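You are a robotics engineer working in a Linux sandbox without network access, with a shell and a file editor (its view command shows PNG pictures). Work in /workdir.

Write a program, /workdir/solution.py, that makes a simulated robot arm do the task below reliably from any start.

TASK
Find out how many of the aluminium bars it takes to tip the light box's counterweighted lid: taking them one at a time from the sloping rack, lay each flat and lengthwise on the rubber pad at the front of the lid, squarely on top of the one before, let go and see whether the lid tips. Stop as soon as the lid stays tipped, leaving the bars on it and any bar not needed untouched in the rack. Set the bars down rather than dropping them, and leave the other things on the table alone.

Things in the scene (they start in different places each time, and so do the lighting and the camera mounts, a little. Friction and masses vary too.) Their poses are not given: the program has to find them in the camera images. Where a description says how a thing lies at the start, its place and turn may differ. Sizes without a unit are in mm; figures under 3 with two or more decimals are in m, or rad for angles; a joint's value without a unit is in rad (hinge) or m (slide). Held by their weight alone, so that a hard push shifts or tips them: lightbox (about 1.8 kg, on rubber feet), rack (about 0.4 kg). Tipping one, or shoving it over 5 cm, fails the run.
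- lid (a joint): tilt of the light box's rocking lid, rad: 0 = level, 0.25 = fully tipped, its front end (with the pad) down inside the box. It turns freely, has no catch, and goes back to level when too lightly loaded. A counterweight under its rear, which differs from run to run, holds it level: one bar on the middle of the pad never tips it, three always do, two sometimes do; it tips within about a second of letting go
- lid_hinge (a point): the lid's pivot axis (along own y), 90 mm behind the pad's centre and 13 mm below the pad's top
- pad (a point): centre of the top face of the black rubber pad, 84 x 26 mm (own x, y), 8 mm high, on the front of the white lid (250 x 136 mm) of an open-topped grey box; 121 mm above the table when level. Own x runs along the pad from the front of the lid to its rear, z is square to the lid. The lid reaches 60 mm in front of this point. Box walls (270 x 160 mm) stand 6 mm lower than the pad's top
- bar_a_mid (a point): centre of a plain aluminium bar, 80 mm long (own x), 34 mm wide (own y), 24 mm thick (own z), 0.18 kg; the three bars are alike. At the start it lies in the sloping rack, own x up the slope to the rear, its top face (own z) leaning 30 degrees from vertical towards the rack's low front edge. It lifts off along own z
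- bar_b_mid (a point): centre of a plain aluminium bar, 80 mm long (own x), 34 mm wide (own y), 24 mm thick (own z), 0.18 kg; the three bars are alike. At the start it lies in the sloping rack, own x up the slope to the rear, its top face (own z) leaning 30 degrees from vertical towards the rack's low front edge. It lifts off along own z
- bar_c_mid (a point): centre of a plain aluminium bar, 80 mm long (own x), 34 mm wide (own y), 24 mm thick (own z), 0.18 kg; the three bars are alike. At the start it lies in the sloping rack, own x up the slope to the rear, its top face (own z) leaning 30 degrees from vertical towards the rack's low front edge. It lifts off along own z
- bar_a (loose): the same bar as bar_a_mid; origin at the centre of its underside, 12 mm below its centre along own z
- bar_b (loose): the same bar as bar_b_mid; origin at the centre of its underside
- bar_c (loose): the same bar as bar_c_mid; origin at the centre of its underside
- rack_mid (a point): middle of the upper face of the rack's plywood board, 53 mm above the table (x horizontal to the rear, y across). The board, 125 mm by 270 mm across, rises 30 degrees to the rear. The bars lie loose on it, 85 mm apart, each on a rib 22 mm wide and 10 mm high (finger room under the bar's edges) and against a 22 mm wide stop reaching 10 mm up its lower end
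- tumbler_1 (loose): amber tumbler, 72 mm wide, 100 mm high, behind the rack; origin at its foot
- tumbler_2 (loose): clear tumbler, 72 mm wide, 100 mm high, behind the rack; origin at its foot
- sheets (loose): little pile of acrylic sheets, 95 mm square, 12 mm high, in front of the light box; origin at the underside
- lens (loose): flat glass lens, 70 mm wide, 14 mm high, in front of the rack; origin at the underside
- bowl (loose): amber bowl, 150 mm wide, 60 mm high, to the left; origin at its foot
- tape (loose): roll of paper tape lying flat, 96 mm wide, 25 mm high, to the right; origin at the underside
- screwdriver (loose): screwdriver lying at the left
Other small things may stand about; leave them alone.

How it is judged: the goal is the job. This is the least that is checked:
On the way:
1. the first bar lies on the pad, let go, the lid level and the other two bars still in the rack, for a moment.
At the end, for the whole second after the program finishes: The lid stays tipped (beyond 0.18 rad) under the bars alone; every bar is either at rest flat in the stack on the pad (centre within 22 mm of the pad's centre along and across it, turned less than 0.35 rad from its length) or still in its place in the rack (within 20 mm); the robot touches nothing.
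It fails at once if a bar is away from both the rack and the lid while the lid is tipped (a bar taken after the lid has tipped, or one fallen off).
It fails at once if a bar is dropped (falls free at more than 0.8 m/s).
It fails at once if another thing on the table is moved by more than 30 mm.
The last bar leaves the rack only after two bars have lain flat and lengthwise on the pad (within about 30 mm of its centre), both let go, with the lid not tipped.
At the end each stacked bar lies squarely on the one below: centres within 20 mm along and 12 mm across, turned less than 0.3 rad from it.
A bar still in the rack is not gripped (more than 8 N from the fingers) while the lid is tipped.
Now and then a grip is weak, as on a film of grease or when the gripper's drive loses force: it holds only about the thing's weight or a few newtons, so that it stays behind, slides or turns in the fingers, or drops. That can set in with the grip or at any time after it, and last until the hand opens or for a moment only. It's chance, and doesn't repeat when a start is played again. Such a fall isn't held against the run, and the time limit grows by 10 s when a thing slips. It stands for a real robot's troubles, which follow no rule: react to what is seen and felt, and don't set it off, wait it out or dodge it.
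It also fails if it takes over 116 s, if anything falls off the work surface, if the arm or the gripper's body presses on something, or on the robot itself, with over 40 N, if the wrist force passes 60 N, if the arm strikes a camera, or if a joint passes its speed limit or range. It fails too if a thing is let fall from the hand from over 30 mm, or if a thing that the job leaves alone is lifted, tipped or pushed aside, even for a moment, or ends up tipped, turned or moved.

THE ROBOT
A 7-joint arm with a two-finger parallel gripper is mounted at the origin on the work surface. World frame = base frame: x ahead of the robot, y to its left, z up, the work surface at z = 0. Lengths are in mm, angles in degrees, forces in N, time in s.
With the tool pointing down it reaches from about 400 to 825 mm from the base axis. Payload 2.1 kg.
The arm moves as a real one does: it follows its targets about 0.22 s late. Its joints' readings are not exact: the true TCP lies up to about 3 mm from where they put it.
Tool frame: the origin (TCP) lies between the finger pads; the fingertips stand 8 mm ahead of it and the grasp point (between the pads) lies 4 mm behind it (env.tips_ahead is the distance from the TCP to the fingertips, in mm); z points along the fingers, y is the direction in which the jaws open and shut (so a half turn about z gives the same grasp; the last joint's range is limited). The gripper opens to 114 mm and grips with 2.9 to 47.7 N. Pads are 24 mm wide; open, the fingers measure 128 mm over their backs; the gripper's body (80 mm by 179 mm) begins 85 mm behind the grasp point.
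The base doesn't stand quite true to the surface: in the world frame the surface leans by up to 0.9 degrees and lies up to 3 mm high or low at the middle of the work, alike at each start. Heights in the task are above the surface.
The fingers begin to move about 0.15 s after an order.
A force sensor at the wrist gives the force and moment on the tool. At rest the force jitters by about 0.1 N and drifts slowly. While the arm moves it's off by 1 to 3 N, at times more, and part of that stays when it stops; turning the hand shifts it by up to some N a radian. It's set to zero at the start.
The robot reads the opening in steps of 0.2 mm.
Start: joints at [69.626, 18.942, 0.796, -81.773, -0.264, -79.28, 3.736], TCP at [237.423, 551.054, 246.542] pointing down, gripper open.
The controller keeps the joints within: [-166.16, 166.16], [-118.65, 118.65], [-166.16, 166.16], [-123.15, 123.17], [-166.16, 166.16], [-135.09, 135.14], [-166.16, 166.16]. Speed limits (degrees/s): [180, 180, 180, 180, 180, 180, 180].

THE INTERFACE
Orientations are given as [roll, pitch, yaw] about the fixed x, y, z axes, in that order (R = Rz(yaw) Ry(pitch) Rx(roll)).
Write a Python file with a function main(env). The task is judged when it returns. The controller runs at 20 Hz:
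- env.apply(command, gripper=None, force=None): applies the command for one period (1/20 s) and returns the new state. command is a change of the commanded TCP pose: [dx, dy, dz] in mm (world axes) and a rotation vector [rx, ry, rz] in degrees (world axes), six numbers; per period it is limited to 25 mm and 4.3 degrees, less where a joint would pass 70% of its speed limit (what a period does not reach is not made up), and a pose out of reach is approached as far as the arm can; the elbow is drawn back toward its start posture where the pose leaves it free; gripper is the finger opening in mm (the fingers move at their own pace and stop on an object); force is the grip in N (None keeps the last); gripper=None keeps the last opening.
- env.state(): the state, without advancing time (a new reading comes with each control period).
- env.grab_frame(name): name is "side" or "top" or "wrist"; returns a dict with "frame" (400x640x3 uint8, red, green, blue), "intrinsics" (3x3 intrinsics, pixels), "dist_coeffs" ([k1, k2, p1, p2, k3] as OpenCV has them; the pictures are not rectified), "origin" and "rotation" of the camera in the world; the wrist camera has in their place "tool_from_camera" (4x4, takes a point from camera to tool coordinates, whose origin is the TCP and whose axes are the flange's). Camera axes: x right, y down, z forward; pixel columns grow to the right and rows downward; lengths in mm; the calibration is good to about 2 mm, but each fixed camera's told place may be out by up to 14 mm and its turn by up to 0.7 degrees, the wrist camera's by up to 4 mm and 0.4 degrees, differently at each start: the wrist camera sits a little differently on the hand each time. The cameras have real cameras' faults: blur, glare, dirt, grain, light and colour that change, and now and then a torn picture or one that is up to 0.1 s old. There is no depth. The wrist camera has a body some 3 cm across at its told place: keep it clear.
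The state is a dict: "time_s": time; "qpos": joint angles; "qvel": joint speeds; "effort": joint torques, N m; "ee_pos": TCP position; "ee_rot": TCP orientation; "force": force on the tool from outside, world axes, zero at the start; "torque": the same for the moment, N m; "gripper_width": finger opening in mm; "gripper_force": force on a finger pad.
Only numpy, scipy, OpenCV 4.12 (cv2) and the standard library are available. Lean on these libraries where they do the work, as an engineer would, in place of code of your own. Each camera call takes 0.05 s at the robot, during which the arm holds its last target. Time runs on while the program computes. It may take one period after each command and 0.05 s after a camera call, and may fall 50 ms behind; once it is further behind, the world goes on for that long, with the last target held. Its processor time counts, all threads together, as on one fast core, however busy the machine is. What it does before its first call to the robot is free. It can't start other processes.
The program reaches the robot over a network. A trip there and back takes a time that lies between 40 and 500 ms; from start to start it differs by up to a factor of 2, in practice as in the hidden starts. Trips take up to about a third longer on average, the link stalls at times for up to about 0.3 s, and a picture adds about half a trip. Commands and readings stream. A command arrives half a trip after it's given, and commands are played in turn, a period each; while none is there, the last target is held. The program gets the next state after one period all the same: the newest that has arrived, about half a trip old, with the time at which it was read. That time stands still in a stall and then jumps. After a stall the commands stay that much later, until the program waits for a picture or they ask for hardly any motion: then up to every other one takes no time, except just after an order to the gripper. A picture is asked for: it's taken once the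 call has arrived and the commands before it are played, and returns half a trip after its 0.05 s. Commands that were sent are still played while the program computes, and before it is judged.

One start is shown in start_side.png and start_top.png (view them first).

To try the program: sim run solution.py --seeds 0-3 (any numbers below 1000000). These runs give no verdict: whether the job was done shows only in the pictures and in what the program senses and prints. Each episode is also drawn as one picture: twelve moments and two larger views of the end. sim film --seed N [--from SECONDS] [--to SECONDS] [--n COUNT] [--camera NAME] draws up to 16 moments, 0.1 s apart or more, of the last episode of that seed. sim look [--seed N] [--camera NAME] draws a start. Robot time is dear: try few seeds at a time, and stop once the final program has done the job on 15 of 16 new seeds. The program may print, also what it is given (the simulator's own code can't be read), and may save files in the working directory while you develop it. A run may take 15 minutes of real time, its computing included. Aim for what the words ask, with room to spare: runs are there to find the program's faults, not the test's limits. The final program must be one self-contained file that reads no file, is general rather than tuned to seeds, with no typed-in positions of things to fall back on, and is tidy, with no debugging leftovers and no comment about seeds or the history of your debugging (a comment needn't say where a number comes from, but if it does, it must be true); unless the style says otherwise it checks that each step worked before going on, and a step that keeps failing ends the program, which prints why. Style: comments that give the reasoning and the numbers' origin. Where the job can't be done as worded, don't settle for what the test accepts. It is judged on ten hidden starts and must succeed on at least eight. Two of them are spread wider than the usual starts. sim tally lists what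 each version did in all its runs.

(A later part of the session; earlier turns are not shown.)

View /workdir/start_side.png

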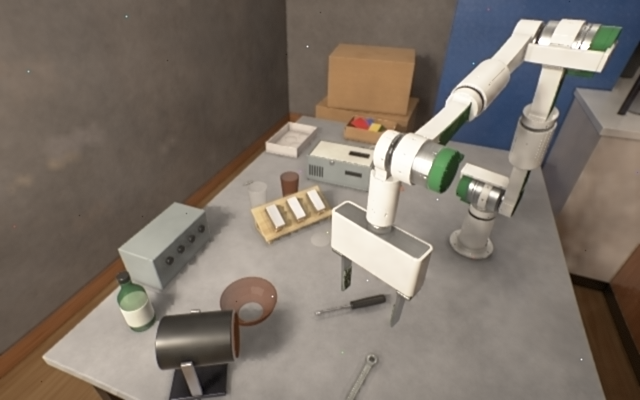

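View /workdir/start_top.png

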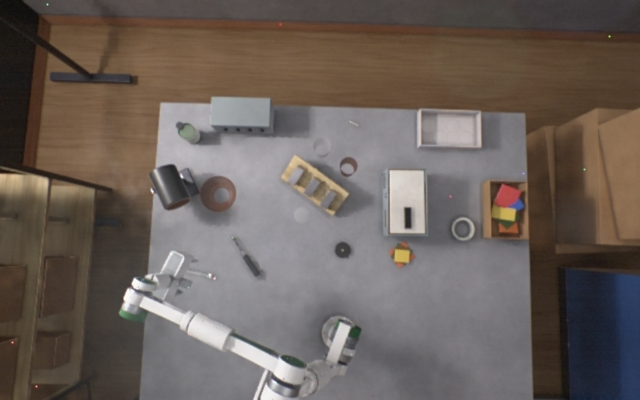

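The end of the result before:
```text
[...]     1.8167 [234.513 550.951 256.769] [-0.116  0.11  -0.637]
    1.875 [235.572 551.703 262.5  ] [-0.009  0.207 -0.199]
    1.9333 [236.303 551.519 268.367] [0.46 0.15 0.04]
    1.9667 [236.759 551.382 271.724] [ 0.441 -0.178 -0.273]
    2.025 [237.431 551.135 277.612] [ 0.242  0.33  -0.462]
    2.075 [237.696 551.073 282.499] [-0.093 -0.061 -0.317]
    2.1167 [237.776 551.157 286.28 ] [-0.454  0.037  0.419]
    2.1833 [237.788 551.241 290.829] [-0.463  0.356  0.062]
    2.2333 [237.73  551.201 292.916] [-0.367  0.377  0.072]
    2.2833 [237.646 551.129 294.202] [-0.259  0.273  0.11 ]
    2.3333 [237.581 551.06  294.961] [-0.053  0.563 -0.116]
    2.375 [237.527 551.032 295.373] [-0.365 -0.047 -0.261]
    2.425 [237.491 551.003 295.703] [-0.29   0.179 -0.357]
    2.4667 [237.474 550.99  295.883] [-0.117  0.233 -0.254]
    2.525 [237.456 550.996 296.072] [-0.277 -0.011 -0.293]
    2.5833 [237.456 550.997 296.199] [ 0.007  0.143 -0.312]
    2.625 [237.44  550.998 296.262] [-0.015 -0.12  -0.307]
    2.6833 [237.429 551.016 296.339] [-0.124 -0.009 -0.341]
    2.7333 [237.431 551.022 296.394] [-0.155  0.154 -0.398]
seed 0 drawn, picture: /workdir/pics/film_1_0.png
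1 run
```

```bash
cd /workdir; mkdir -p dev/tops; for i in 1 2 3 4 5 6; do cp pics/look_$i.png dev/tops/s$((i-1)).png; done; for s in $(seq 6 29); do p=$(sim look --seed $s --camera top | awk '{print $2}'); cp $p dev/tops/s$s.png; done; python3 -c "
import cv2,numpy as np
I=[cv2.imread(f'dev/tops/s{i}.png')[90:290,190:510] for i in range(30)]
cv2.imwrite('m.png',np.vstack([np.hstack(I[i:i+5]) for i in range(0,30,5)]))"
```

View /workdir/m.png

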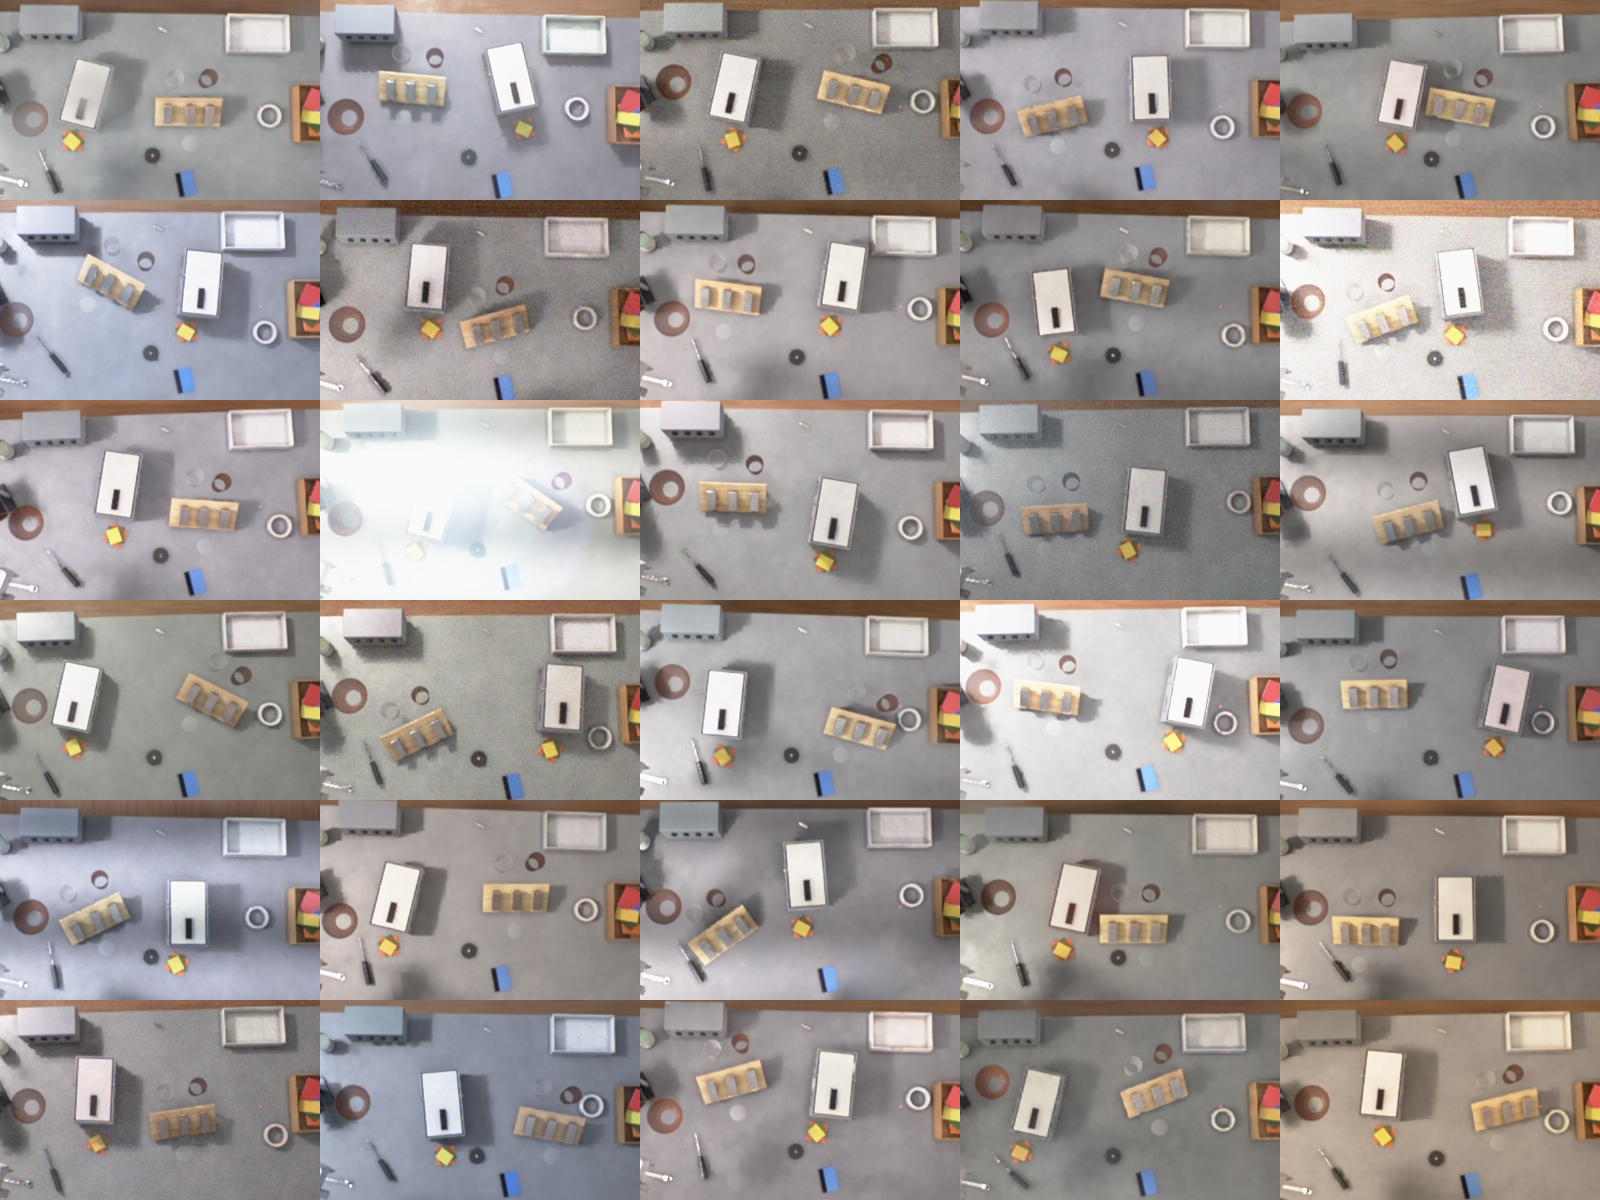

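```bash
cd /workdir; cat > dev/core.py <<'E'
import numpy as np
import cv2
from scipy.spatial.transform import Rotation

cv2.setNumThreads(1)

def pose(p=(0, 0, 0), rpy=(0, 0, 0)):
    T = np.eye(4)
    T[:3, :3] = Rotation.from_euler("xyz", rpy, degrees=True).as_matrix()
    T[:3, 3] = p
    return T
def moved(T, P):
    return np.asarray(P, float) @ T[:3, :3].T + T[:3, 3]
def turn_between(A, B):
    return Rotation.from_matrix(B[:3, :3] @ A[:3, :3].T).as_rotvec(degrees=True)
inv=np.linalg.inv
class View:
    def __init__(self, shot, tool=None):
        self.rgb = shot["frame"]
        self.K = np.asarray(shot["intrinsics"], float)
        self.dist = np.asarray(shot["dist_coeffs"], float)
        self.tool = tool
        if tool is None: self.T = pose(shot["origin"], shot["rotation"])
        else: self.T = tool @ np.asarray(shot["tool_from_camera"], float)
    def project(self, P):
        c = moved(inv(self.T), P)
        z = np.maximum(c[..., 2], 1.0)
        x, y = np.clip(c[..., 0] / z,-1.2,1.2), np.clip(c[..., 1] / z,-1.2,1.2)
        k1, k2, p1, p2, k3 = self.dist
        r2 = x * x + y * y
        g = 1 + r2 * (k1 + r2 * (k2 + r2 * k3))
        u = x * g + 2 * p1 * x * y + p2 * (r2 + 2 * x * x)
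        v = y * g + p1 * (r2 + 2 * y * y) + 2 * p2 * x * y
        return np.stack([self.K[0, 0] * u + self.K[0, 2], self.K[1, 1] * v + self.K[1, 2]], -1)
CELL=4.0
def plan(view, z, img):
    xs=np.arange(250,950,CELL); ys=np.arange(-600,600,CELL)
    X,Y=np.meshgrid(xs,ys,indexing='ij')
    uv=view.project(np.stack([X,Y,np.full_like(X,z)],-1)).astype(np.float32)
    return cv2.remap(img,uv[...,0],uv[...,1],cv2.INTER_LINEAR,borderMode=cv2.BORDER_REPLICATE),xs,ys
def search(img,xs,ys,paint,half,yaws):
    g=np.arange(-half,half+1)*CELL
    X,Y=np.meshgrid(g,g,indexing='ij')
    best=None;arg=None
    for a in yaws:
        c,s=np.cos(np.radians(a)),np.sin(np.radians(a))
        t,m=paint(c*X+s*Y,-s*X+c*Y)
        t=cv2.GaussianBlur(t.astype(np.float32),(0,0),0.8); m=m.astype(np.float32)
        n=m.sum(); t=(t-(t*m).sum()/n)*m; t/=np.linalg.norm(t); m/=n
        mean=cv2.filter2D(img,-1,m); var=cv2.filter2D(img*img,-1,m)-mean**2
        sc=cv2.filter2D(img,-1,t)/np.sqrt(n*(np.maximum(var,0)+4))
        if best is None: best=sc;arg=np.full(sc.shape,a,float)
        else: arg[sc>best]=a; best=np.maximum(best,sc)
    out=[]
    for k in range(2):
        i,j=np.unravel_index(best.argmax(),best.shape)
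        out.append((round(float(best[i,j]),2),float(xs[i]),float(ys[j]),float(arg[i,j])))
        best[max(i-20,0):i+20,max(j-20,0):j+20]=-1
    return out
def paint_box(x,y):
    pad=(abs(x)<42)&(abs(y)<13)
    return ~pad, (x>-56)&(x<130)&(abs(y)<62)
def paint_rack(x,y):
    board=(abs(x)<54)&(abs(y)<135)
    bars=(abs(x+10)<40)&(abs((y+42.5)%85-42.5)<17)&(abs(y)<110)
    return board&~bars,(abs(x)<74)&(abs(y)<155)
def coarse(view):
    f=view.rgb.astype(np.float32)
    grey=f.mean(2); yel=(f[...,0]+f[...,1])/2-f[...,2]
    b=search(*plan(view,118,grey),paint_box,38,range(-45,46,6))
    r=search(*plan(view,60,yel),paint_rack,44,range(-60,61,6))
    return b,r
E
cat > dev/t1.py <<'E'
from core import *
import pickle,time
sh=pickle.load(open('p0.pkl','rb'))['top']
for i in range(30):
    sh['frame']=cv2.imread(f'tops/s{i}.png')[...,::-1].copy()
    t=time.time();print(i,*coarse(View(sh)),round(time.time()-t,2))
E
cd dev; python3 t1.py
```

```text
0 [(0.89, 522.0, 280.0, -15.0), (0.83, 582.0, -600.0, 3.0)] [(0.87, 522.0, -152.0, 0.0), (0.57, 522.0, -72.0, 0.0)] 0.65
1 [(0.97, 590.0, -172.0, 15.0), (0.78, 294.0, 376.0, 33.0)] [(0.87, 614.0, 248.0, -6.0), (0.54, 606.0, 164.0, -6.0)] 0.63
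2 [(0.98, 546.0, 244.0, -9.0), (0.88, 250.0, -132.0, -3.0)] [(0.74, 606.0, -256.0, -12.0), (0.49, 622.0, -176.0, -12.0)] 0.64
3 [(0.97, 546.0, -160.0, 3.0), (0.9, 250.0, -100.0, -3.0)] [(0.88, 498.0, 240.0, 12.0), (0.58, 482.0, 320.0, 12.0)] 0.64
4 [(0.98, 522.0, 132.0, -9.0), (0.79, 274.0, 376.0, 15.0)] [(0.87, 542.0, -116.0, -12.0), (0.56, 554.0, -36.0, -12.0)] 0.67
5 [(0.97, 570.0, -196.0, -3.0), (0.9, 250.0, -96.0, -3.0)] [(0.87, 642.0, 168.0, -30.0), (0.54, 850.0, -428.0, 0.0)] 0.73
6 [(0.94, 590.0, 184.0, -3.0), (0.7, 562.0, -600.0, 3.0)] [(0.81, 462.0, -100.0, 18.0), (0.47, 486.0, -184.0, 18.0)] 0.67
7 [(0.98, 598.0, -200.0, -9.0), (0.8, 286.0, 336.0, 21.0)] [(0.84, 578.0, 264.0, -6.0), (0.51, 570.0, 180.0, -6.0)] 0.65
8 [(0.97, 490.0, 224.0, 9.0), (0.85, 574.0, -600.0, 3.0)] [(0.83, 618.0, -96.0, -12.0), (0.54, 634.0, -16.0, -12.0)] 0.64
9 [(0.98, 570.0, -120.0, 9.0), (0.85, 274.0, 348.0, 3.0)] [(0.83, 478.0, 196.0, 18.0), (0.51, 454.0, 276.0, 18.0)] 0.67
10 [(0.99, 562.0, 144.0, -9.0), (0.82, 250.0, -136.0, -3.0)] [(0.87, 510.0, -216.0, -6.0), (0.58, 514.0, -136.0, -6.0)] 0.63
11 [(0.91, 474.0, 172.0, -15.0), (0.8, 250.0, -124.0, 3.0)] [(0.6, 562.0, -228.0, -36.0), (0.4, 462.0, -244.0, 48.0)] 0.62
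12 [(0.97, 446.0, -160.0, -9.0), (0.74, 270.0, 344.0, 39.0)] [(0.87, 578.0, 240.0, 0.0), (0.54, 586.0, 320.0, -6.0)] 0.61
13 [(0.97, 494.0, -128.0, -3.0), (0.88, 306.0, 392.0, 27.0)] [(0.86, 490.0, 232.0, 6.0), (0.56, 498.0, 148.0, 6.0)] 0.64
14 [(0.97, 578.0, -172.0, 9.0), (0.72, 250.0, 344.0, -3.0)] [(0.82, 478.0, 96.0, 18.0), (0.56, 498.0, 12.0, 12.0)] 0.67
15 [(0.98, 510.0, 316.0, -9.0), (0.85, 598.0, -600.0, 3.0)] [(0.82, 570.0, -252.0, -24.0), (0.51, 606.0, -172.0, -24.0)] 0.71
16 [(0.97, 510.0, -360.0, -3.0), (0.83, 278.0, 376.0, 21.0)] [(0.85, 426.0, 224.0, 24.0), (0.49, 390.0, 304.0, 24.0)] 0.64
17 [(0.99, 482.0, 276.0, -3.0), (0.77, 254.0, -96.0, -3.0)] [(0.83, 450.0, -280.0, -12.0), (0.55, 470.0, -200.0, -12.0)] 0.62
18 [(0.97, 530.0, -300.0, -9.0), (0.91, 250.0, -108.0, 3.0)] [(0.82, 570.0, 272.0, -6.0), (0.59, 562.0, 188.0, -6.0)] 0.64
19 [(0.97, 506.0, -288.0, -9.0), (0.7, 250.0, 364.0, -3.0)] [(0.86, 594.0, 236.0, 0.0), (0.56, 594.0, 316.0, 0.0)] 0.62
20 [(0.91, 446.0, -144.0, 3.0), (0.76, 250.0, 372.0, 3.0)] [(0.89, 490.0, 232.0, 24.0), (0.47, 458.0, 312.0, 24.0)] 0.62
21 [(0.98, 510.0, 316.0, -15.0), (0.91, 250.0, -88.0, -3.0)] [(0.84, 578.0, -188.0, 0.0), (0.59, 578.0, -108.0, 0.0)] 0.61
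22 [(0.98, 598.0, -60.0, 3.0), (0.83, 250.0, -112.0, 3.0)] [(0.88, 422.0, 280.0, 36.0), (0.59, 546.0, 596.0, 0.0)] 0.62
23 [(0.98, 506.0, 164.0, -9.0), (0.79, 266.0, 348.0, 9.0)] [(0.85, 450.0, -92.0, 0.0), (0.61, 450.0, -12.0, 0.0)] 0.58
24 [(0.97, 466.0, -96.0, 3.0), (0.73, 294.0, 360.0, 39.0)] [(0.86, 438.0, 268.0, 0.0), (0.63, 442.0, 348.0, 0.0)] 0.6
25 [(0.98, 538.0, 232.0, -3.0), (0.84, 250.0, 380.0, -3.0)] [(0.86, 478.0, -132.0, 6.0), (0.56, 466.0, -52.0, 6.0)] 0.64
26 [(0.98, 482.0, 112.0, 3.0), (0.79, 294.0, 340.0, 33.0)] [(0.86, 462.0, -324.0, -12.0), (0.58, 478.0, -244.0, -12.0)] 0.64
27 [(0.98, 566.0, -164.0, -3.0), (0.88, 250.0, -112.0, -3.0)] [(0.86, 642.0, 248.0, 18.0), (0.49, 626.0, 328.0, 12.0)] 0.65
28 [(0.97, 486.0, 308.0, -9.0), (0.71, 250.0, -104.0, -3.0)] [(0.85, 598.0, -180.0, 24.0), (0.53, 566.0, -100.0, 24.0)] 0.61
29 [(0.98, 562.0, 204.0, -3.0), (0.8, 250.0, 368.0, -3.0)] [(0.83, 534.0, -308.0, 12.0), (0.61, 514.0, -228.0, 12.0)] 0.62
```

```bash
cd /workdir; cat > dev/p1_body.py <<'E'
import pickle, os, glob
class Arm:
    def __init__(s,env):
        s.env=env; s.log=[]; s.views=[]
        s.step(); s.hold(0.8); s.cmd=s.tool()
    def step(s,d=(0,)*6,**k):
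        s.s=s.env.apply(list(d),**k); s.log.append((s.s,getattr(s,'cmd',np.eye(4)).copy()))
    def tool(s): return pose(s.s['ee_pos'],s.s['ee_rot'])
    def hold(s,t,**k):
        for i in range(int(t*20)): s.step(**k)
    def move(s,T,v=250,w=50):
        d=T[:3,3]-s.cmd[:3,3]; r=turn_between(s.cmd,T)
        n=int(max(np.linalg.norm(d)/v*1.5,np.linalg.norm(r)/w*1.5,0.3)*20)+1
        u=np.linspace(0,1,n+1); 
        for f in np.diff(u*u*(3-2*u)): s.step(np.r_[d,r]*f)
        s.cmd=T.copy()
    def look(s,tag):
        s.hold(0.7); f=s.env.grab_frame('wrist'); s.s=s.env.state()
        print(tag,round(s.s['time_s'],2),(s.tool()[:3,3]-s.cmd[:3,3]).round(2),turn_between(s.cmd,s.tool()).round(2),s.s['qpos'].round(),s.s['force'].round(1))
        s.views.append((tag,f,s.tool(),s.s))
DOWN=pose(rpy=(180,0,0))
def main(env):
    top=env.grab_frame('top'); b,r=coarse(View(top)); b=b[0]; r=r[0]; print(b,r)
    a=Arm(env)
    B=pose((b[1],b[2],121),(0,0,b[3])); R=pose((r[1],r[2],53),(0,0,r[3]))@pose(rpy=(0,-30,0))
    T=a.cmd.copy(); T[2,3]=300; a.move(T)
    a.move(B@pose((0,0,160))@DOWN); a.look('box160')
    a.move(B@pose((0,0,70))@DOWN); a.look('box70')
    a.step(gripper=34); a.look('box70c');a.step(gripper=70)
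    a.move(B@pose((0,0,140))@DOWN)
    a.move(R@pose((0,0,200))@DOWN); a.look('rack200')
    a.move(R@pose((0,0,90))@DOWN); a.look('rack90')
    n=len(glob.glob('/workdir/dev/a_*.pkl'))
    pickle.dump(dict(top=top,views=a.views,log=a.log,B=B,R=R),open(f'/workdir/dev/a_{b[1]:.0f}_{b[2]:.0f}.pkl','wb'))
E
cat dev/core.py dev/p1_body.py > dev/p1.py; sim run dev/p1.py --seeds 0-2; cd dev; python3 -c "
import pickle,glob,cv2,numpy as np
D=[pickle.load(open(f,'rb')) for f in sorted(glob.glob('a_*.pkl'))]
cv2.imwrite('../m.png',np.hstack([np.vstack([v[1]['frame'][...,::-1] for v in d['views']]) for d in D]))
for d in D: print(d['views'][0][1]['tool_from_camera'].round(3),d['views'][0][1]['intrinsics'])"
```

View /workdir/m.png

```text
seed 0: ran (16.08 s, 0.25 s of it while the program computed)
  peaks (forces smoothed over 0.04 s; joint_speed as a share of its limit): {'wrist_N': 0.99, 'joint_speed': 0.47}
  printed:
    (0.89, 522.0, 280.0, -15.0) (0.87, 522.0, -152.0, 0.0)
    box160 5.46 [ 4.18 -0.52  2.42] [-0.32 -0.   -0.09] [ 39.  20. -10. -77.   3. -84.  44.] [ 1.2 -2.1 -0. ]
    box70 7.18 [ 4.1  -1.18  0.78] [-0.41  0.12 -0.14] [ 37.  22.  -7. -86.   2. -73.  45.] [ 1.1 -1.5  0.1]
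    box70c 8.4 [ 4.13 -1.14  2.18] [-0.32  0.01 -0.14] [ 35.  21.  -5. -86.   2. -73.  45.] [ 1.7 -1.8 -0.2]
    rack200 12.78 [ 4.09 -0.96  2.09] [-0.22 -0.06 -0.23] [  26.  -16.  -37. -121.   -6.  -42.   -9.] [ 1.2 -1.2  1. ]
    rack90 14.62 [ 4.12 -0.7   1.7 ] [-0.21 -0.01 -0.25] [  27.    7.  -47. -121.   29.  -29.  -41.] [ 1.2 -1.6  0.7]
seed 1: ran (18.18 s, 0.27 s of it while the program computed)
  peaks (forces smoothed over 0.04 s; joint_speed as a share of its limit): {'wrist_N': 0.79, 'joint_speed': 0.34}
  printed:
    (0.97, 586.0, -160.0, 15.0) (0.88, 606.0, 248.0, -6.0)
    box160 7.72 [ 4.35 -1.15  2.45] [-0.29 -0.16 -0.14] [ -4.  22. -11. -74.   4. -84. -30.] [-1.  -0.1 -0. ]
    box70 9.44 [ 4.   -1.12  0.35] [-0.26  0.03 -0.14] [ -7.  23.  -7. -84.   3. -73. -29.] [-1.2 -0.  -0. ]
    box70c 10.65 [ 4.12 -1.15  2.17] [-0.29 -0.15 -0.14] [ -8.  23.  -5. -84.   2. -73. -28.] [-1.2 -0.   0.3]
    rack200 14.9 [ 3.96 -1.49  1.84] [-0.23 -0.03 -0.32] [  37.    2.    6. -113.  -31.  -49.   66.] [-1.9  0.3 -0.5]
    rack90 16.76 [ 3.15 -0.76  1.55] [-0.26  0.   -0.19] [  40.   14.   -2. -114.  -36.  -36.   70.] [-2.   0.1 -0.3]
seed 2: ran (15.16 s, 0.23 s of it while the program computed)
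  peaks (forces smoothed over 0.04 s; joint_speed as a share of its limit): {'wrist_N': 0.98, 'joint_speed': 0.17}
  printed:
    (0.97, 546.0, 272.0, -9.0) (0.79, 598.0, -224.0, -12.0)
    box160 5.17 [ 4.14 -0.07  2.45] [-0.32 -0.04 -0.05] [ 37.  22. -10. -74.   3. -85.  36.] [-0.5 -0.6 -0.2]
    box70 6.69 [ 4.1  -1.16  1.03] [-0.39  0.07 -0.14] [ 34.  23.  -6. -83.   2. -74.  37.] [-0.6 -0.4 -0.2]
    box70c 7.72 [ 4.12 -1.15  2.18] [-0.32 -0.02 -0.14] [ 33.  23.  -4. -84.   1. -74.  38.] [-0.6 -0.3  0.1]
    rack200 12.11 [ 4.06 -1.11  1.93] [-0.22  0.01 -0.27] [   7.   -1.  -26. -113.    4.  -38.  -10.] [-0.5 -0.3 -0.1]
    rack90 13.79 [ 4.01 -1.04  2.04] [-0.2  -0.02 -0.28] [  -0.   12.  -21. -113.   18.  -26.  -22.] [-0.6 -0.6 -0.3]
seed 0 drawn, picture: /workdir/pics/film_4_0.png
seed 1 drawn, picture: /workdir/pics/film_4_1.png
seed 2 drawn, picture: /workdir/pics/film_4_2.png
3 run
[[ 0.00000e+00 -9.61000e-01 -2.75000e-01  8.21390e+01]
 [ 1.00000e+00  1.00000e-03 -1.00000e-03 -1.06150e+01]
 [ 1.00000e-03 -2.75000e-01  9.61000e-01 -1.70608e+02]
 [ 0.00000e+00  0.00000e+00  0.00000e+00  1.00000e+00]] [[439.87   0.   321.76]
 [  0.   439.87 202.41]
 [  0.     0.     1.  ]]
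[[ 0.00000e+00 -9.61000e-01 -2.75000e-01  8.21350e+01]
 [ 1.00000e+00  1.00000e-03 -1.00000e-03 -1.06170e+01]
 [ 1.00000e-03 -2.75000e-01  9.61000e-01 -1.70616e+02]
 [ 0.00000e+00  0.00000e+00  0.00000e+00  1.00000e+00]] [[439.87   0.   321.76]
 [  0.   439.87 202.41]
 [  0.     0.     1.  ]]
[[ 0.00000e+00 -9.61000e-01 -2.75000e-01  8.21400e+01]
 [ 1.00000e+00  1.00000e-03 -1.00000e-03 -1.06160e+01]
 [ 1.00000e-03 -2.75000e-01  9.61000e-01 -1.70612e+02]
 [ 0.00000e+00  0.00000e+00  0.00000e+00  1.00000e+00]] [[439.87   0.   321.76]
 [  0.   439.87 202.41]
 [  0.     0.     1.  ]]
```

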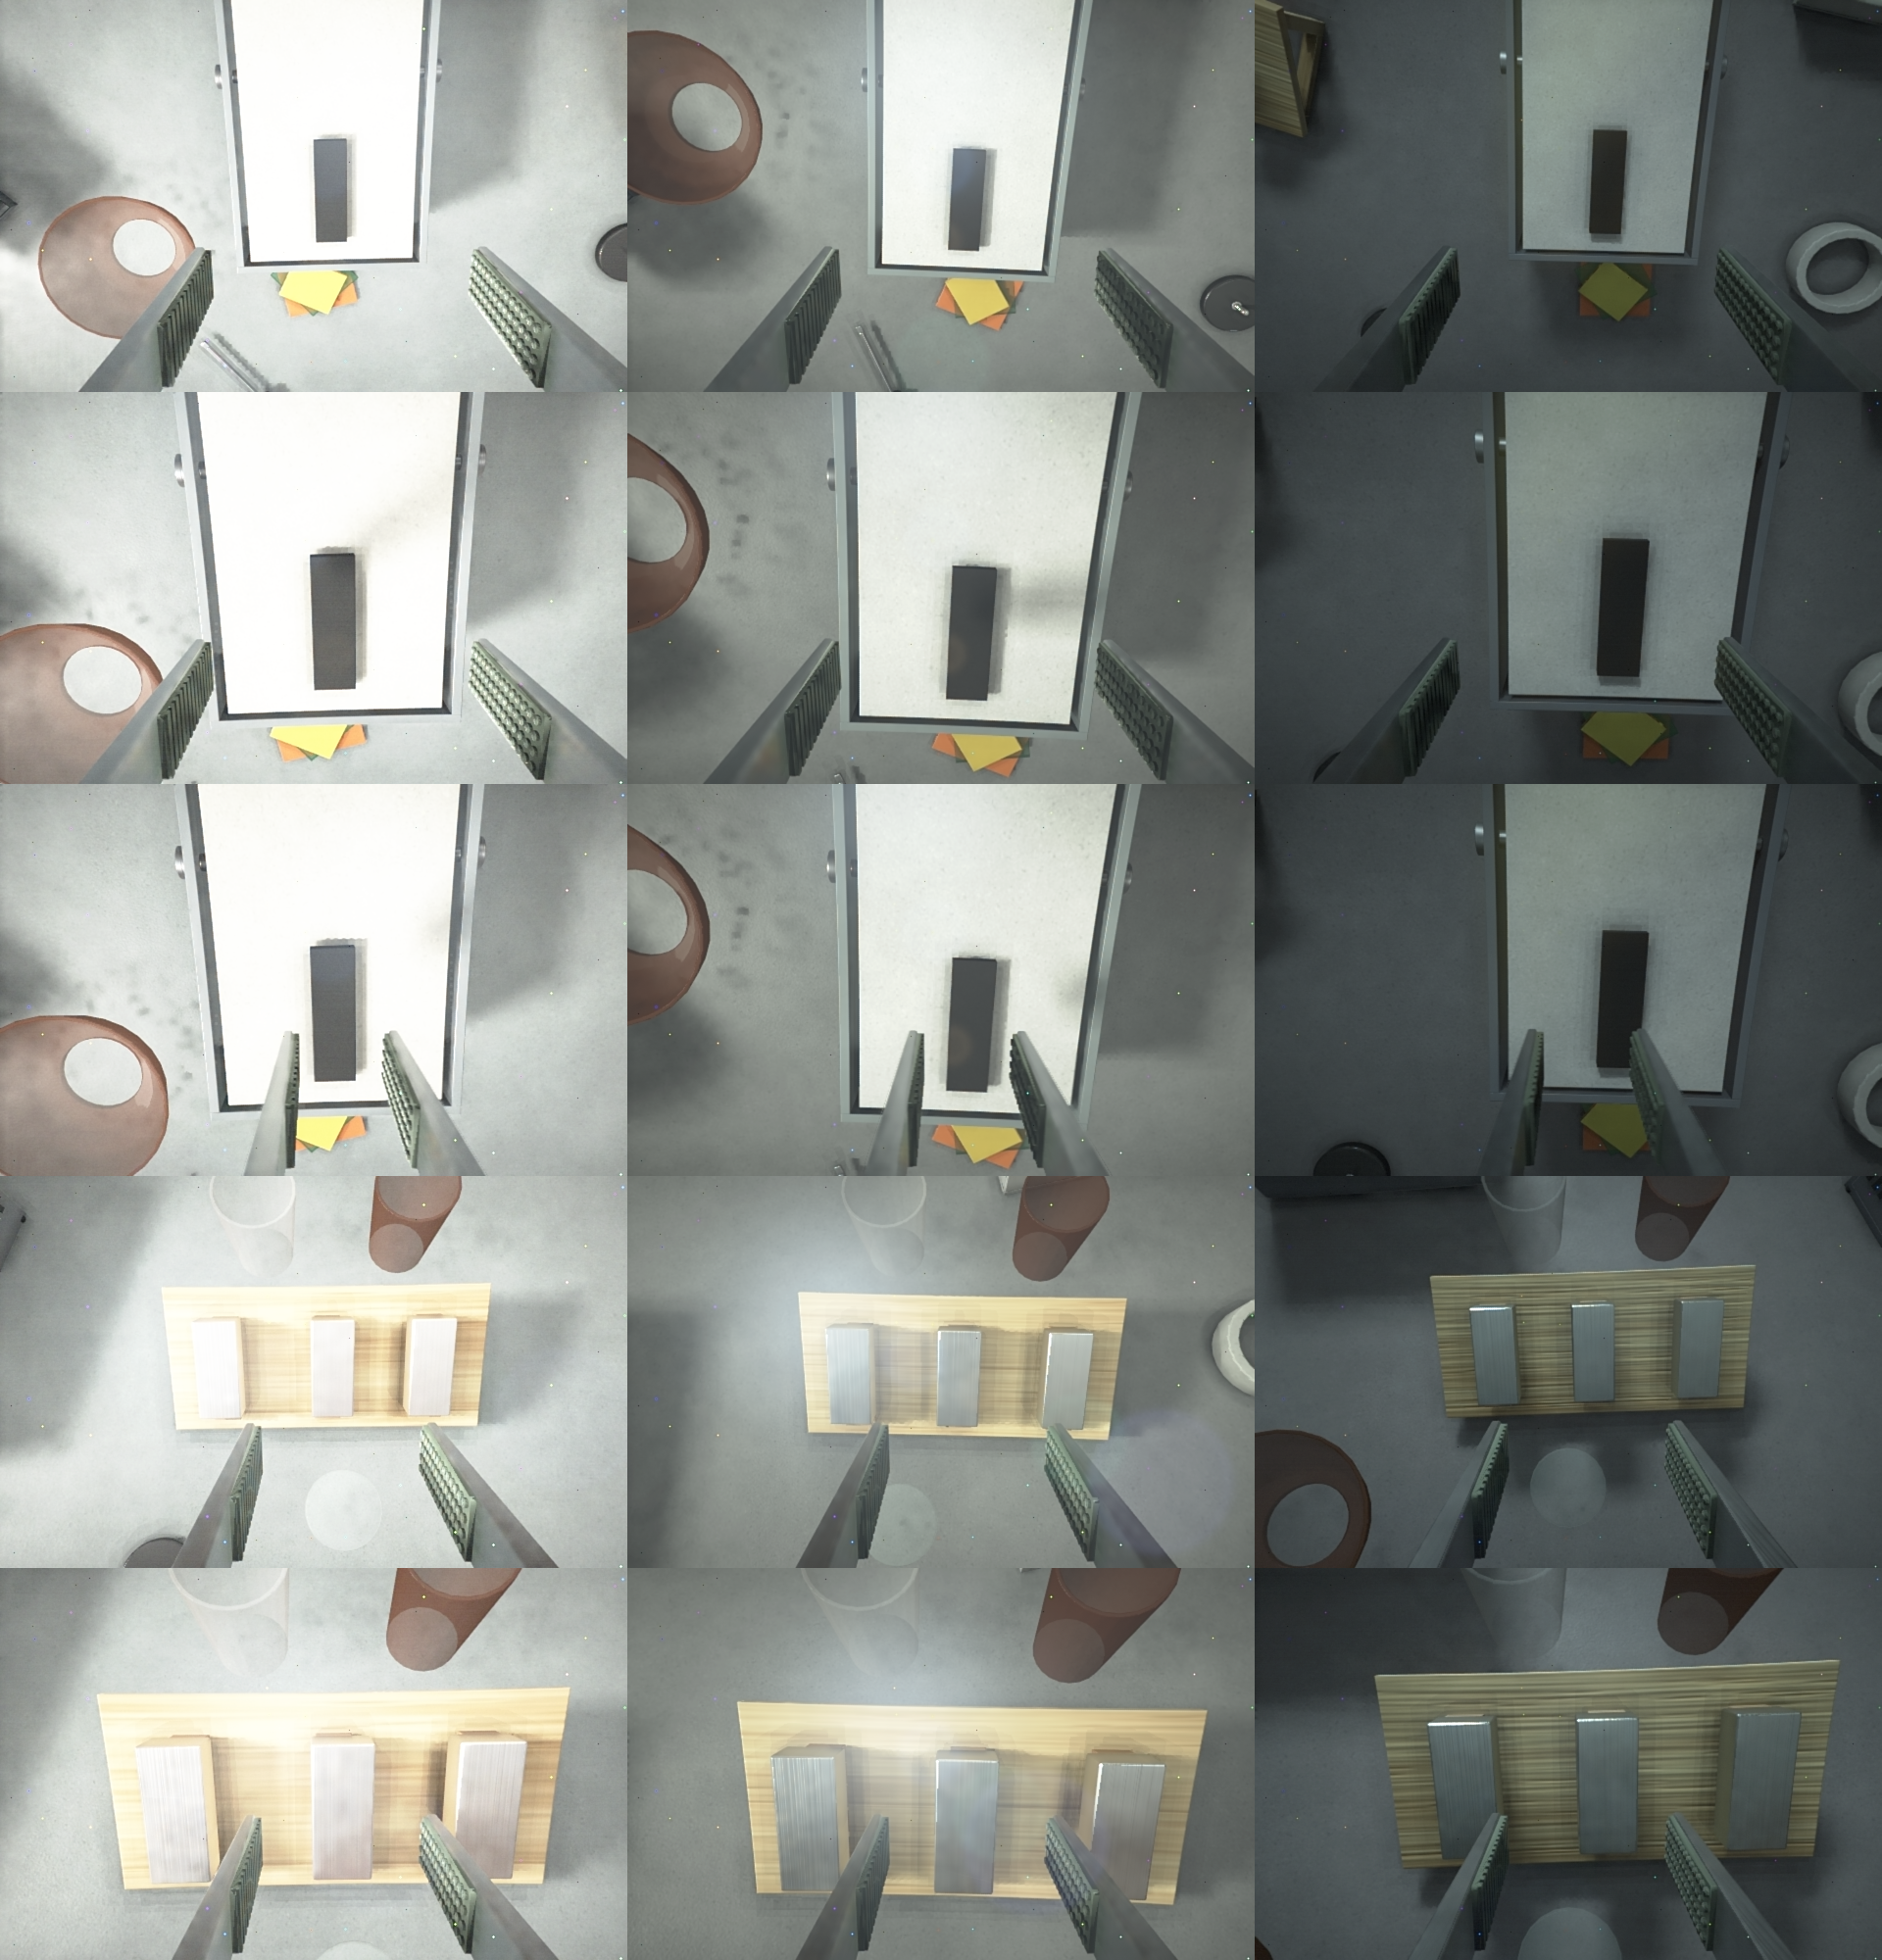

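```bash
cd /workdir/dev; cat > kin.py <<'E'
from core import *
import pickle,glob
from scipy.optimize import least_squares
np.set_printoptions(precision=2,suppress=True,linewidth=160)
S=[s for f in glob.glob('a_*.pkl') for s,c in pickle.load(open(f,'rb'))['log']][::4]
Q=np.array([s['qpos'] for s in S]);P=np.array([s['ee_pos'] for s in S]);R=Rotation.from_euler('xyz',[s['ee_rot'] for s in S],degrees=True)
import itertools
def chain(Q,sg):
    Rs=[];r=Rotation.identity(len(Q))
    for i in range(7):
        r=r*Rotation.from_euler('zy'[i%2],sg[i]*Q[:,i],degrees=True);Rs.append(r)
    return Rs
res=[]
for sg in itertools.product((1,-1),repeat=7):
    e=chain(Q,sg)[-1].inv()*R; m=e.mean(); res.append(((m.inv()*e).magnitude().mean(),sg,m.as_euler('xyz',degrees=True)))
res.sort(key=lambda a:a[0]);print(res[:2])
sg=res[0][1];Rs=chain(Q,sg)
A=np.concatenate([np.tile(np.array([[0],[0],[1.]]),(len(Q),1,1))]+[Rs[i].as_matrix() for i in (1,3,5)]+[Rs[i].as_matrix()[:,:,:2] for i in (0,2,4)],2).reshape(-1,16)
x,*_=np.linalg.lstsq(A,P.ravel(),rcond=1e-6);print(x,np.abs(A@x-P.ravel()).max())
E
python3 kin.py; python3 -c "
import pickle,glob,numpy as np
np.set_printoptions(precision=2,suppress=True,linewidth=160)
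d=pickle.load(open('a_522_280.pkl','rb'))
for s,c in d['log'][::4]: print(s['time_s'],s['ee_pos'],s['qpos'].round(),s['force'],s['torque'],s['gripper_width'])"
```

```text
[(np.float64(3.7399337984081223e-16), (1, 1, 1, -1, 1, -1, 1), array([   0.,    0., -180.])), (np.float64(0.19115728674647547), (1, 1, 1, -1, -1, -1, 1), array([  0.62,   2.48, 178.55]))]
[213.64  -0.    33.22 475.03  -0.   -33.66 451.52   0.   -18.03 332.17   0.    33.22  -0.   -33.66  -0.   -18.03] 2.3874235921539366e-12
0.625 [233.22 552.21 244.36] [ 70.  19.   1. -82.   0. -79.   4.] [-0.32 -0.14 -0.22] [-0.01  0.02  0.  ] 113.55999999999999
0.825 [233.31 552.18 244.37] [ 70.  19.   1. -82.  -0. -79.   4.] [-0.14 -0.14 -0.18] [-0.01 -0.01  0.  ] 113.55999999999999
1.025 [233.3  552.19 244.36] [ 70.  19.   1. -82.  -0. -79.   4.] [ 0.41  0.06 -0.3 ] [-0.01  0.    0.01] 113.55999999999999
1.2167 [233.26 552.2  244.37] [ 70.  19.   1. -82.   0. -79.   4.] [ 0.06  0.01 -0.18] [ 0.   -0.   -0.01] 113.55999999999999
1.425 [233.3  552.19 244.37] [ 70.  19.   1. -82.  -0. -79.   4.] [ 0.1   0.11 -0.17] [-0.   -0.01  0.  ] 113.55999999999999
1.6083 [233.27 552.2  244.37] [ 70.  19.   1. -82.   0. -79.   4.] [0.14 0.07 0.01] [-0.  0.  0.] 113.55999999999999
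1.825 [233.27 552.18 244.37] [ 70.  19.   1. -82.   0. -79.   4.] [ 0.27  0.22 -0.07] [ 0.02 -0.02 -0.  ] 113.55999999999999
2.0333 [234.84 550.54 262.53] [ 70.  19.   1. -80.  -0. -82.   4.] [ 0.63  0.43 -0.28] [0.   0.01 0.  ] 113.55999999999999
2.2333 [236.62 551.56 292.43] [ 69.  18.   1. -77.  -0. -85.   4.] [-0.45  0.47  0.44] [ 0.01  0.02 -0.  ] 113.55999999999999
2.4333 [240.19 547.7  299.81] [ 69.  18.   1. -76.  -0. -86.   5.] [-0.38  0.21 -0.58] [0.   0.03 0.  ] 113.55999999999999
2.6333 [254.37 536.43 302.37] [ 68.  17.  -0. -77.  -0. -86.   6.] [-0.12  0.13 -0.01] [ 0.01 -0.    0.  ] 113.55999999999999
2.8417 [276.11 515.49 300.2 ] [ 67.  17.  -2. -78.   0. -85.   9.] [ 0.07 -0.09 -0.04] [0.01 0.01 0.  ] 113.55999999999999
3.0167 [299.26 493.64 298.53] [ 65.  16.  -3. -79.   1. -85.  12.] [-0.26 -1.53  0.89] [-0.01 -0.01 -0.01] 113.55999999999999
3.2333 [332.54 462.44 296.42] [ 63.  16.  -6. -80.   1. -84.  17.] [ 1.09 -0.74 -0.61] [-0.01 -0.03 -0.01] 113.55999999999999
3.4333 [365.94 430.93 294.41] [ 60.  15.  -8. -81.   2. -84.  21.] [ 0.67 -0.28  0.65] [-0.02 -0.02 -0.01] 113.55999999999999
3.6333 [399.78 397.85 293.86] [ 57.  16. -10. -81.   3. -84.  26.] [ 0.38 -0.89 -1.38] [-0.03 -0.05 -0.01] 113.55999999999999
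3.8417 [432.94 363.71 289.8 ] [ 53.  16. -12. -81.   3. -84.  31.] [ 1.82 -0.83  0.22] [-0.05 -0.05 -0.01] 113.55999999999999
4.0417 [463.3  334.9  287.81] [ 50.  17. -13. -80.   4. -84.  35.] [ 1.36 -1.4   0.51] [-0.06 -0.06 -0.02] 113.55999999999999
4.2417 [489.86 310.16 286.16] [ 47.  19. -14. -78.   4. -84.  38.] [ 1.62 -2.11  0.54] [-0.08 -0.05 -0.02] 113.55999999999999
4.4333 [509.88 292.7  284.62] [ 44.  20. -14. -77.   5. -84.  41.] [ 1.09 -1.36 -0.12] [-0.06 -0.06 -0.02] 113.55999999999999
4.6417 [522.33 281.31 283.59] [ 42.  20. -14. -76.   5. -84.  43.] [ 1.88 -2.04 -0.18] [-0.09 -0.06 -0.02] 113.55999999999999
4.8333 [525.35 279.49 282.96] [ 41.  20. -13. -76.   4. -84.  43.] [ 1.37 -1.93 -0.22] [-0.08 -0.06 -0.02] 113.55999999999999
5.5167 [526.18 279.25 283.37] [ 39.  20. -10. -77.   3. -84.  44.] [ 1.23 -2.06  0.05] [-0.08 -0.04 -0.02] 113.55999999999999
5.725 [526.19 278.85 283.26] [ 39.  20. -10. -77.   3. -84.  44.] [ 1.46 -1.95 -0.  ] [-0.07 -0.05 -0.03] 113.55999999999999
5.925 [526.4  278.89 281.18] [ 39.  20. -10. -77.   3. -84.  44.] [ 1.84 -1.92  0.9 ] [-0.08 -0.05 -0.02] 113.55999999999999
6.125 [526.13 278.69 259.53] [ 39.  20. -10. -80.   3. -81.  44.] [ 1.28 -1.66  0.5 ] [-0.08 -0.05 -0.02] 113.55999999999999
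6.3167 [525.8  278.67 221.61] [ 38.  21.  -9. -83.   3. -76.  44.] [ 0.69 -2.43  0.19] [-0.07 -0.06 -0.02] 113.55999999999999
6.5083 [525.69 278.69 200.09] [ 38.  21.  -8. -85.   3. -74.  44.] [ 0.59 -2.14 -0.42] [-0.08 -0.05 -0.02] 113.55999999999999
6.7 [526.13 278.82 194.96] [ 38.  22.  -8. -86.   3. -73.  45.] [ 1.71 -1.65  0.04] [-0.07 -0.05 -0.02] 113.55999999999999
7.3917 [526.12 278.85 191.99] [ 37.  21.  -7. -86.   2. -73.  45.] [ 1.35 -1.7   0.17] [-0.07 -0.05 -0.02] 113.55999999999999
7.5917 [526.15 278.87 192.81] [ 37.  21.  -7. -86.   2. -73.  45.] [ 1.59 -1.72 -0.15] [-0.08 -0.06 -0.02] 113.55999999999999
7.7917 [526.11 278.87 193.1 ] [ 36.  21.  -6. -86.   2. -73.  45.] [ 1.7  -1.59 -0.29] [-0.07 -0.06 -0.02] 94.52199999999999
8.4583 [526.14 278.85 193.18] [ 35.  21.  -5. -86.   2. -73.  45.] [ 1.77 -1.58 -0.1 ] [-0.07 -0.06 -0.02] 34.068
8.6583 [526.13 278.86 193.17] [ 35.  21.  -5. -86.   2. -73.  45.] [ 1.61 -1.69 -0.29] [-0.07 -0.07 -0.02] 34.068
8.8417 [526.14 278.89 193.21] [ 35.  21.  -5. -86.   2. -73.  45.] [ 1.66 -1.69 -0.15] [-0.06 -0.07 -0.02] 34.068
9.0583 [523.05 277.07 206.42] [ 35.  21.  -5. -85.   1. -75.  46.] [ 0.59 -2.25 -0.51] [-0.08 -0.05 -0.02] 56.278999999999996
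9.2667 [526.41 278.9  243.82] [ 35.  19.  -4. -82.   1. -79.  46.] [ 2.07 -1.87  0.55] [-0.07 -0.05 -0.02] 69.806
9.45 [525.77 277.33 258.7 ] [ 34.  19.  -4. -81.   1. -81.  46.] [ 1.43 -1.69  0.08] [-0.07 -0.05 -0.02] 69.973
9.6583 [523.78 268.26 262.74] [ 34.  17.  -4. -82.   0. -80.  45.] [ 1.82 -2.1   0.33] [-0.06 -0.04 -0.02] 69.973
9.8667 [518.26 245.33 260.89] [ 34.  15.  -4. -86.  -1. -78.  43.] [ 1.21 -1.7  -0.22] [-0.06 -0.03 -0.02] 69.973
10.0667 [509.62 213.71 258.68] [ 33.  12.  -6. -90.  -2. -75.  41.] [ 1.77 -1.03 -0.48] [-0.05 -0.03 -0.03] 69.973
10.25 [501.72 178.93 256.16] [ 32.   8.  -7. -95.  -3. -71.  38.] [ 0.28 -1.23  0.32] [-0.05  0.   -0.03] 69.973
10.45 [491.91 135.72 252.91] [  31.    4.   -9. -101.   -5.  -67.   34.] [ 1.19 -0.82 -0.22] [-0.04  0.04 -0.03] 69.973
10.6583 [480.79  87.2  249.12] [  30.   -1.  -11. -106.   -6.  -63.   29.] [ 2.31 -2.53  0.93] [-0.05  0.06 -0.04] 69.973
10.8583 [469.64  35.84 245.15] [  28.   -5.  -14. -111.   -8.  -59.   24.] [ 0.58 -2.5   0.28] [-0.06  0.12 -0.04] 69.973
11.0667 [457.99 -12.28 240.96] [  26.   -9.  -18. -115.   -8.  -54.   17.] [ 1.91 -1.43 -0.02] [-0.04  0.15 -0.03] 69.973
11.2583 [447.88 -53.63 237.31] [  25.  -12.  -22. -118.   -9.  -51.   11.] [ 0.84 -2.16  0.96] [-0.04  0.16 -0.04] 69.973
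11.45 [438.73 -90.84 234.03] [  25.  -14.  -27. -120.   -8.  -48.    4.] [ 1.19 -2.07 -0.25] [-0.05  0.18 -0.04] 69.973
11.6583 [ 430.44 -123.75  231.04] [  25.  -16.  -31. -121.   -7.  -45.   -2.] [ 1.41 -2.1   1.41] [-0.04  0.2  -0.04] 69.973
11.8583 [ 424.86 -145.44  229.01] [  25.  -16.  -35. -121.   -6.  -44.   -7.] [ 0.72 -1.88  1.1 ] [-0.06  0.22 -0.05] 69.973
12.0667 [ 424.44 -153.89  230.14] [  26.  -17.  -37. -121.   -6.  -43.   -9.] [ 1.45 -2.21  0.93] [-0.09  0.22 -0.07] 69.973
12.2583 [ 425.41 -153.5   229.61] [  26.  -17.  -37. -121.   -6.  -42.   -9.] [ 1.21 -0.94  0.81] [-0.03  0.23 -0.03] 69.973
12.925 [ 426.11 -152.97  228.29] [  26.  -16.  -37. -121.   -6.  -42.   -9.] [ 1.28 -1.15  0.9 ] [-0.04  0.22 -0.04] 69.973
13.1333 [ 426.2  -152.98  228.28] [  26.  -16.  -37. -121.   -6.  -42.   -9.] [ 1.2  -1.06  1.25] [-0.02  0.22 -0.03] 69.973
13.3333 [ 430.93 -153.19  220.71] [  27.  -15.  -38. -122.   -5.  -41.  -10.] [ 0.94 -1.37  1.16] [-0.05  0.24 -0.04] 69.973
13.525 [ 445.07 -151.53  195.78] [  30.  -10.  -43. -122.    1.  -36.  -15.] [ 0.89 -0.92  1.1 ] [-0.05  0.2  -0.04] 69.973
13.725 [ 461.95 -146.18  155.4 ] [  32.   -0.  -48. -122.   15.  -32.  -28.] [ 0.27 -0.45  0.72] [ 0.02  0.23 -0.01] 69.973
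13.9333 [ 475.34 -147.34  133.43] [  29.    5.  -47. -121.   26.  -29.  -38.] [ 0.89 -1.53  0.72] [-0.05  0.22 -0.04] 69.973
14.125 [ 478.93 -150.28  130.44] [  28.    7.  -47. -121.   29.  -29.  -40.] [ 1.21 -1.1   0.88] [-0.04  0.22 -0.03] 69.973
```

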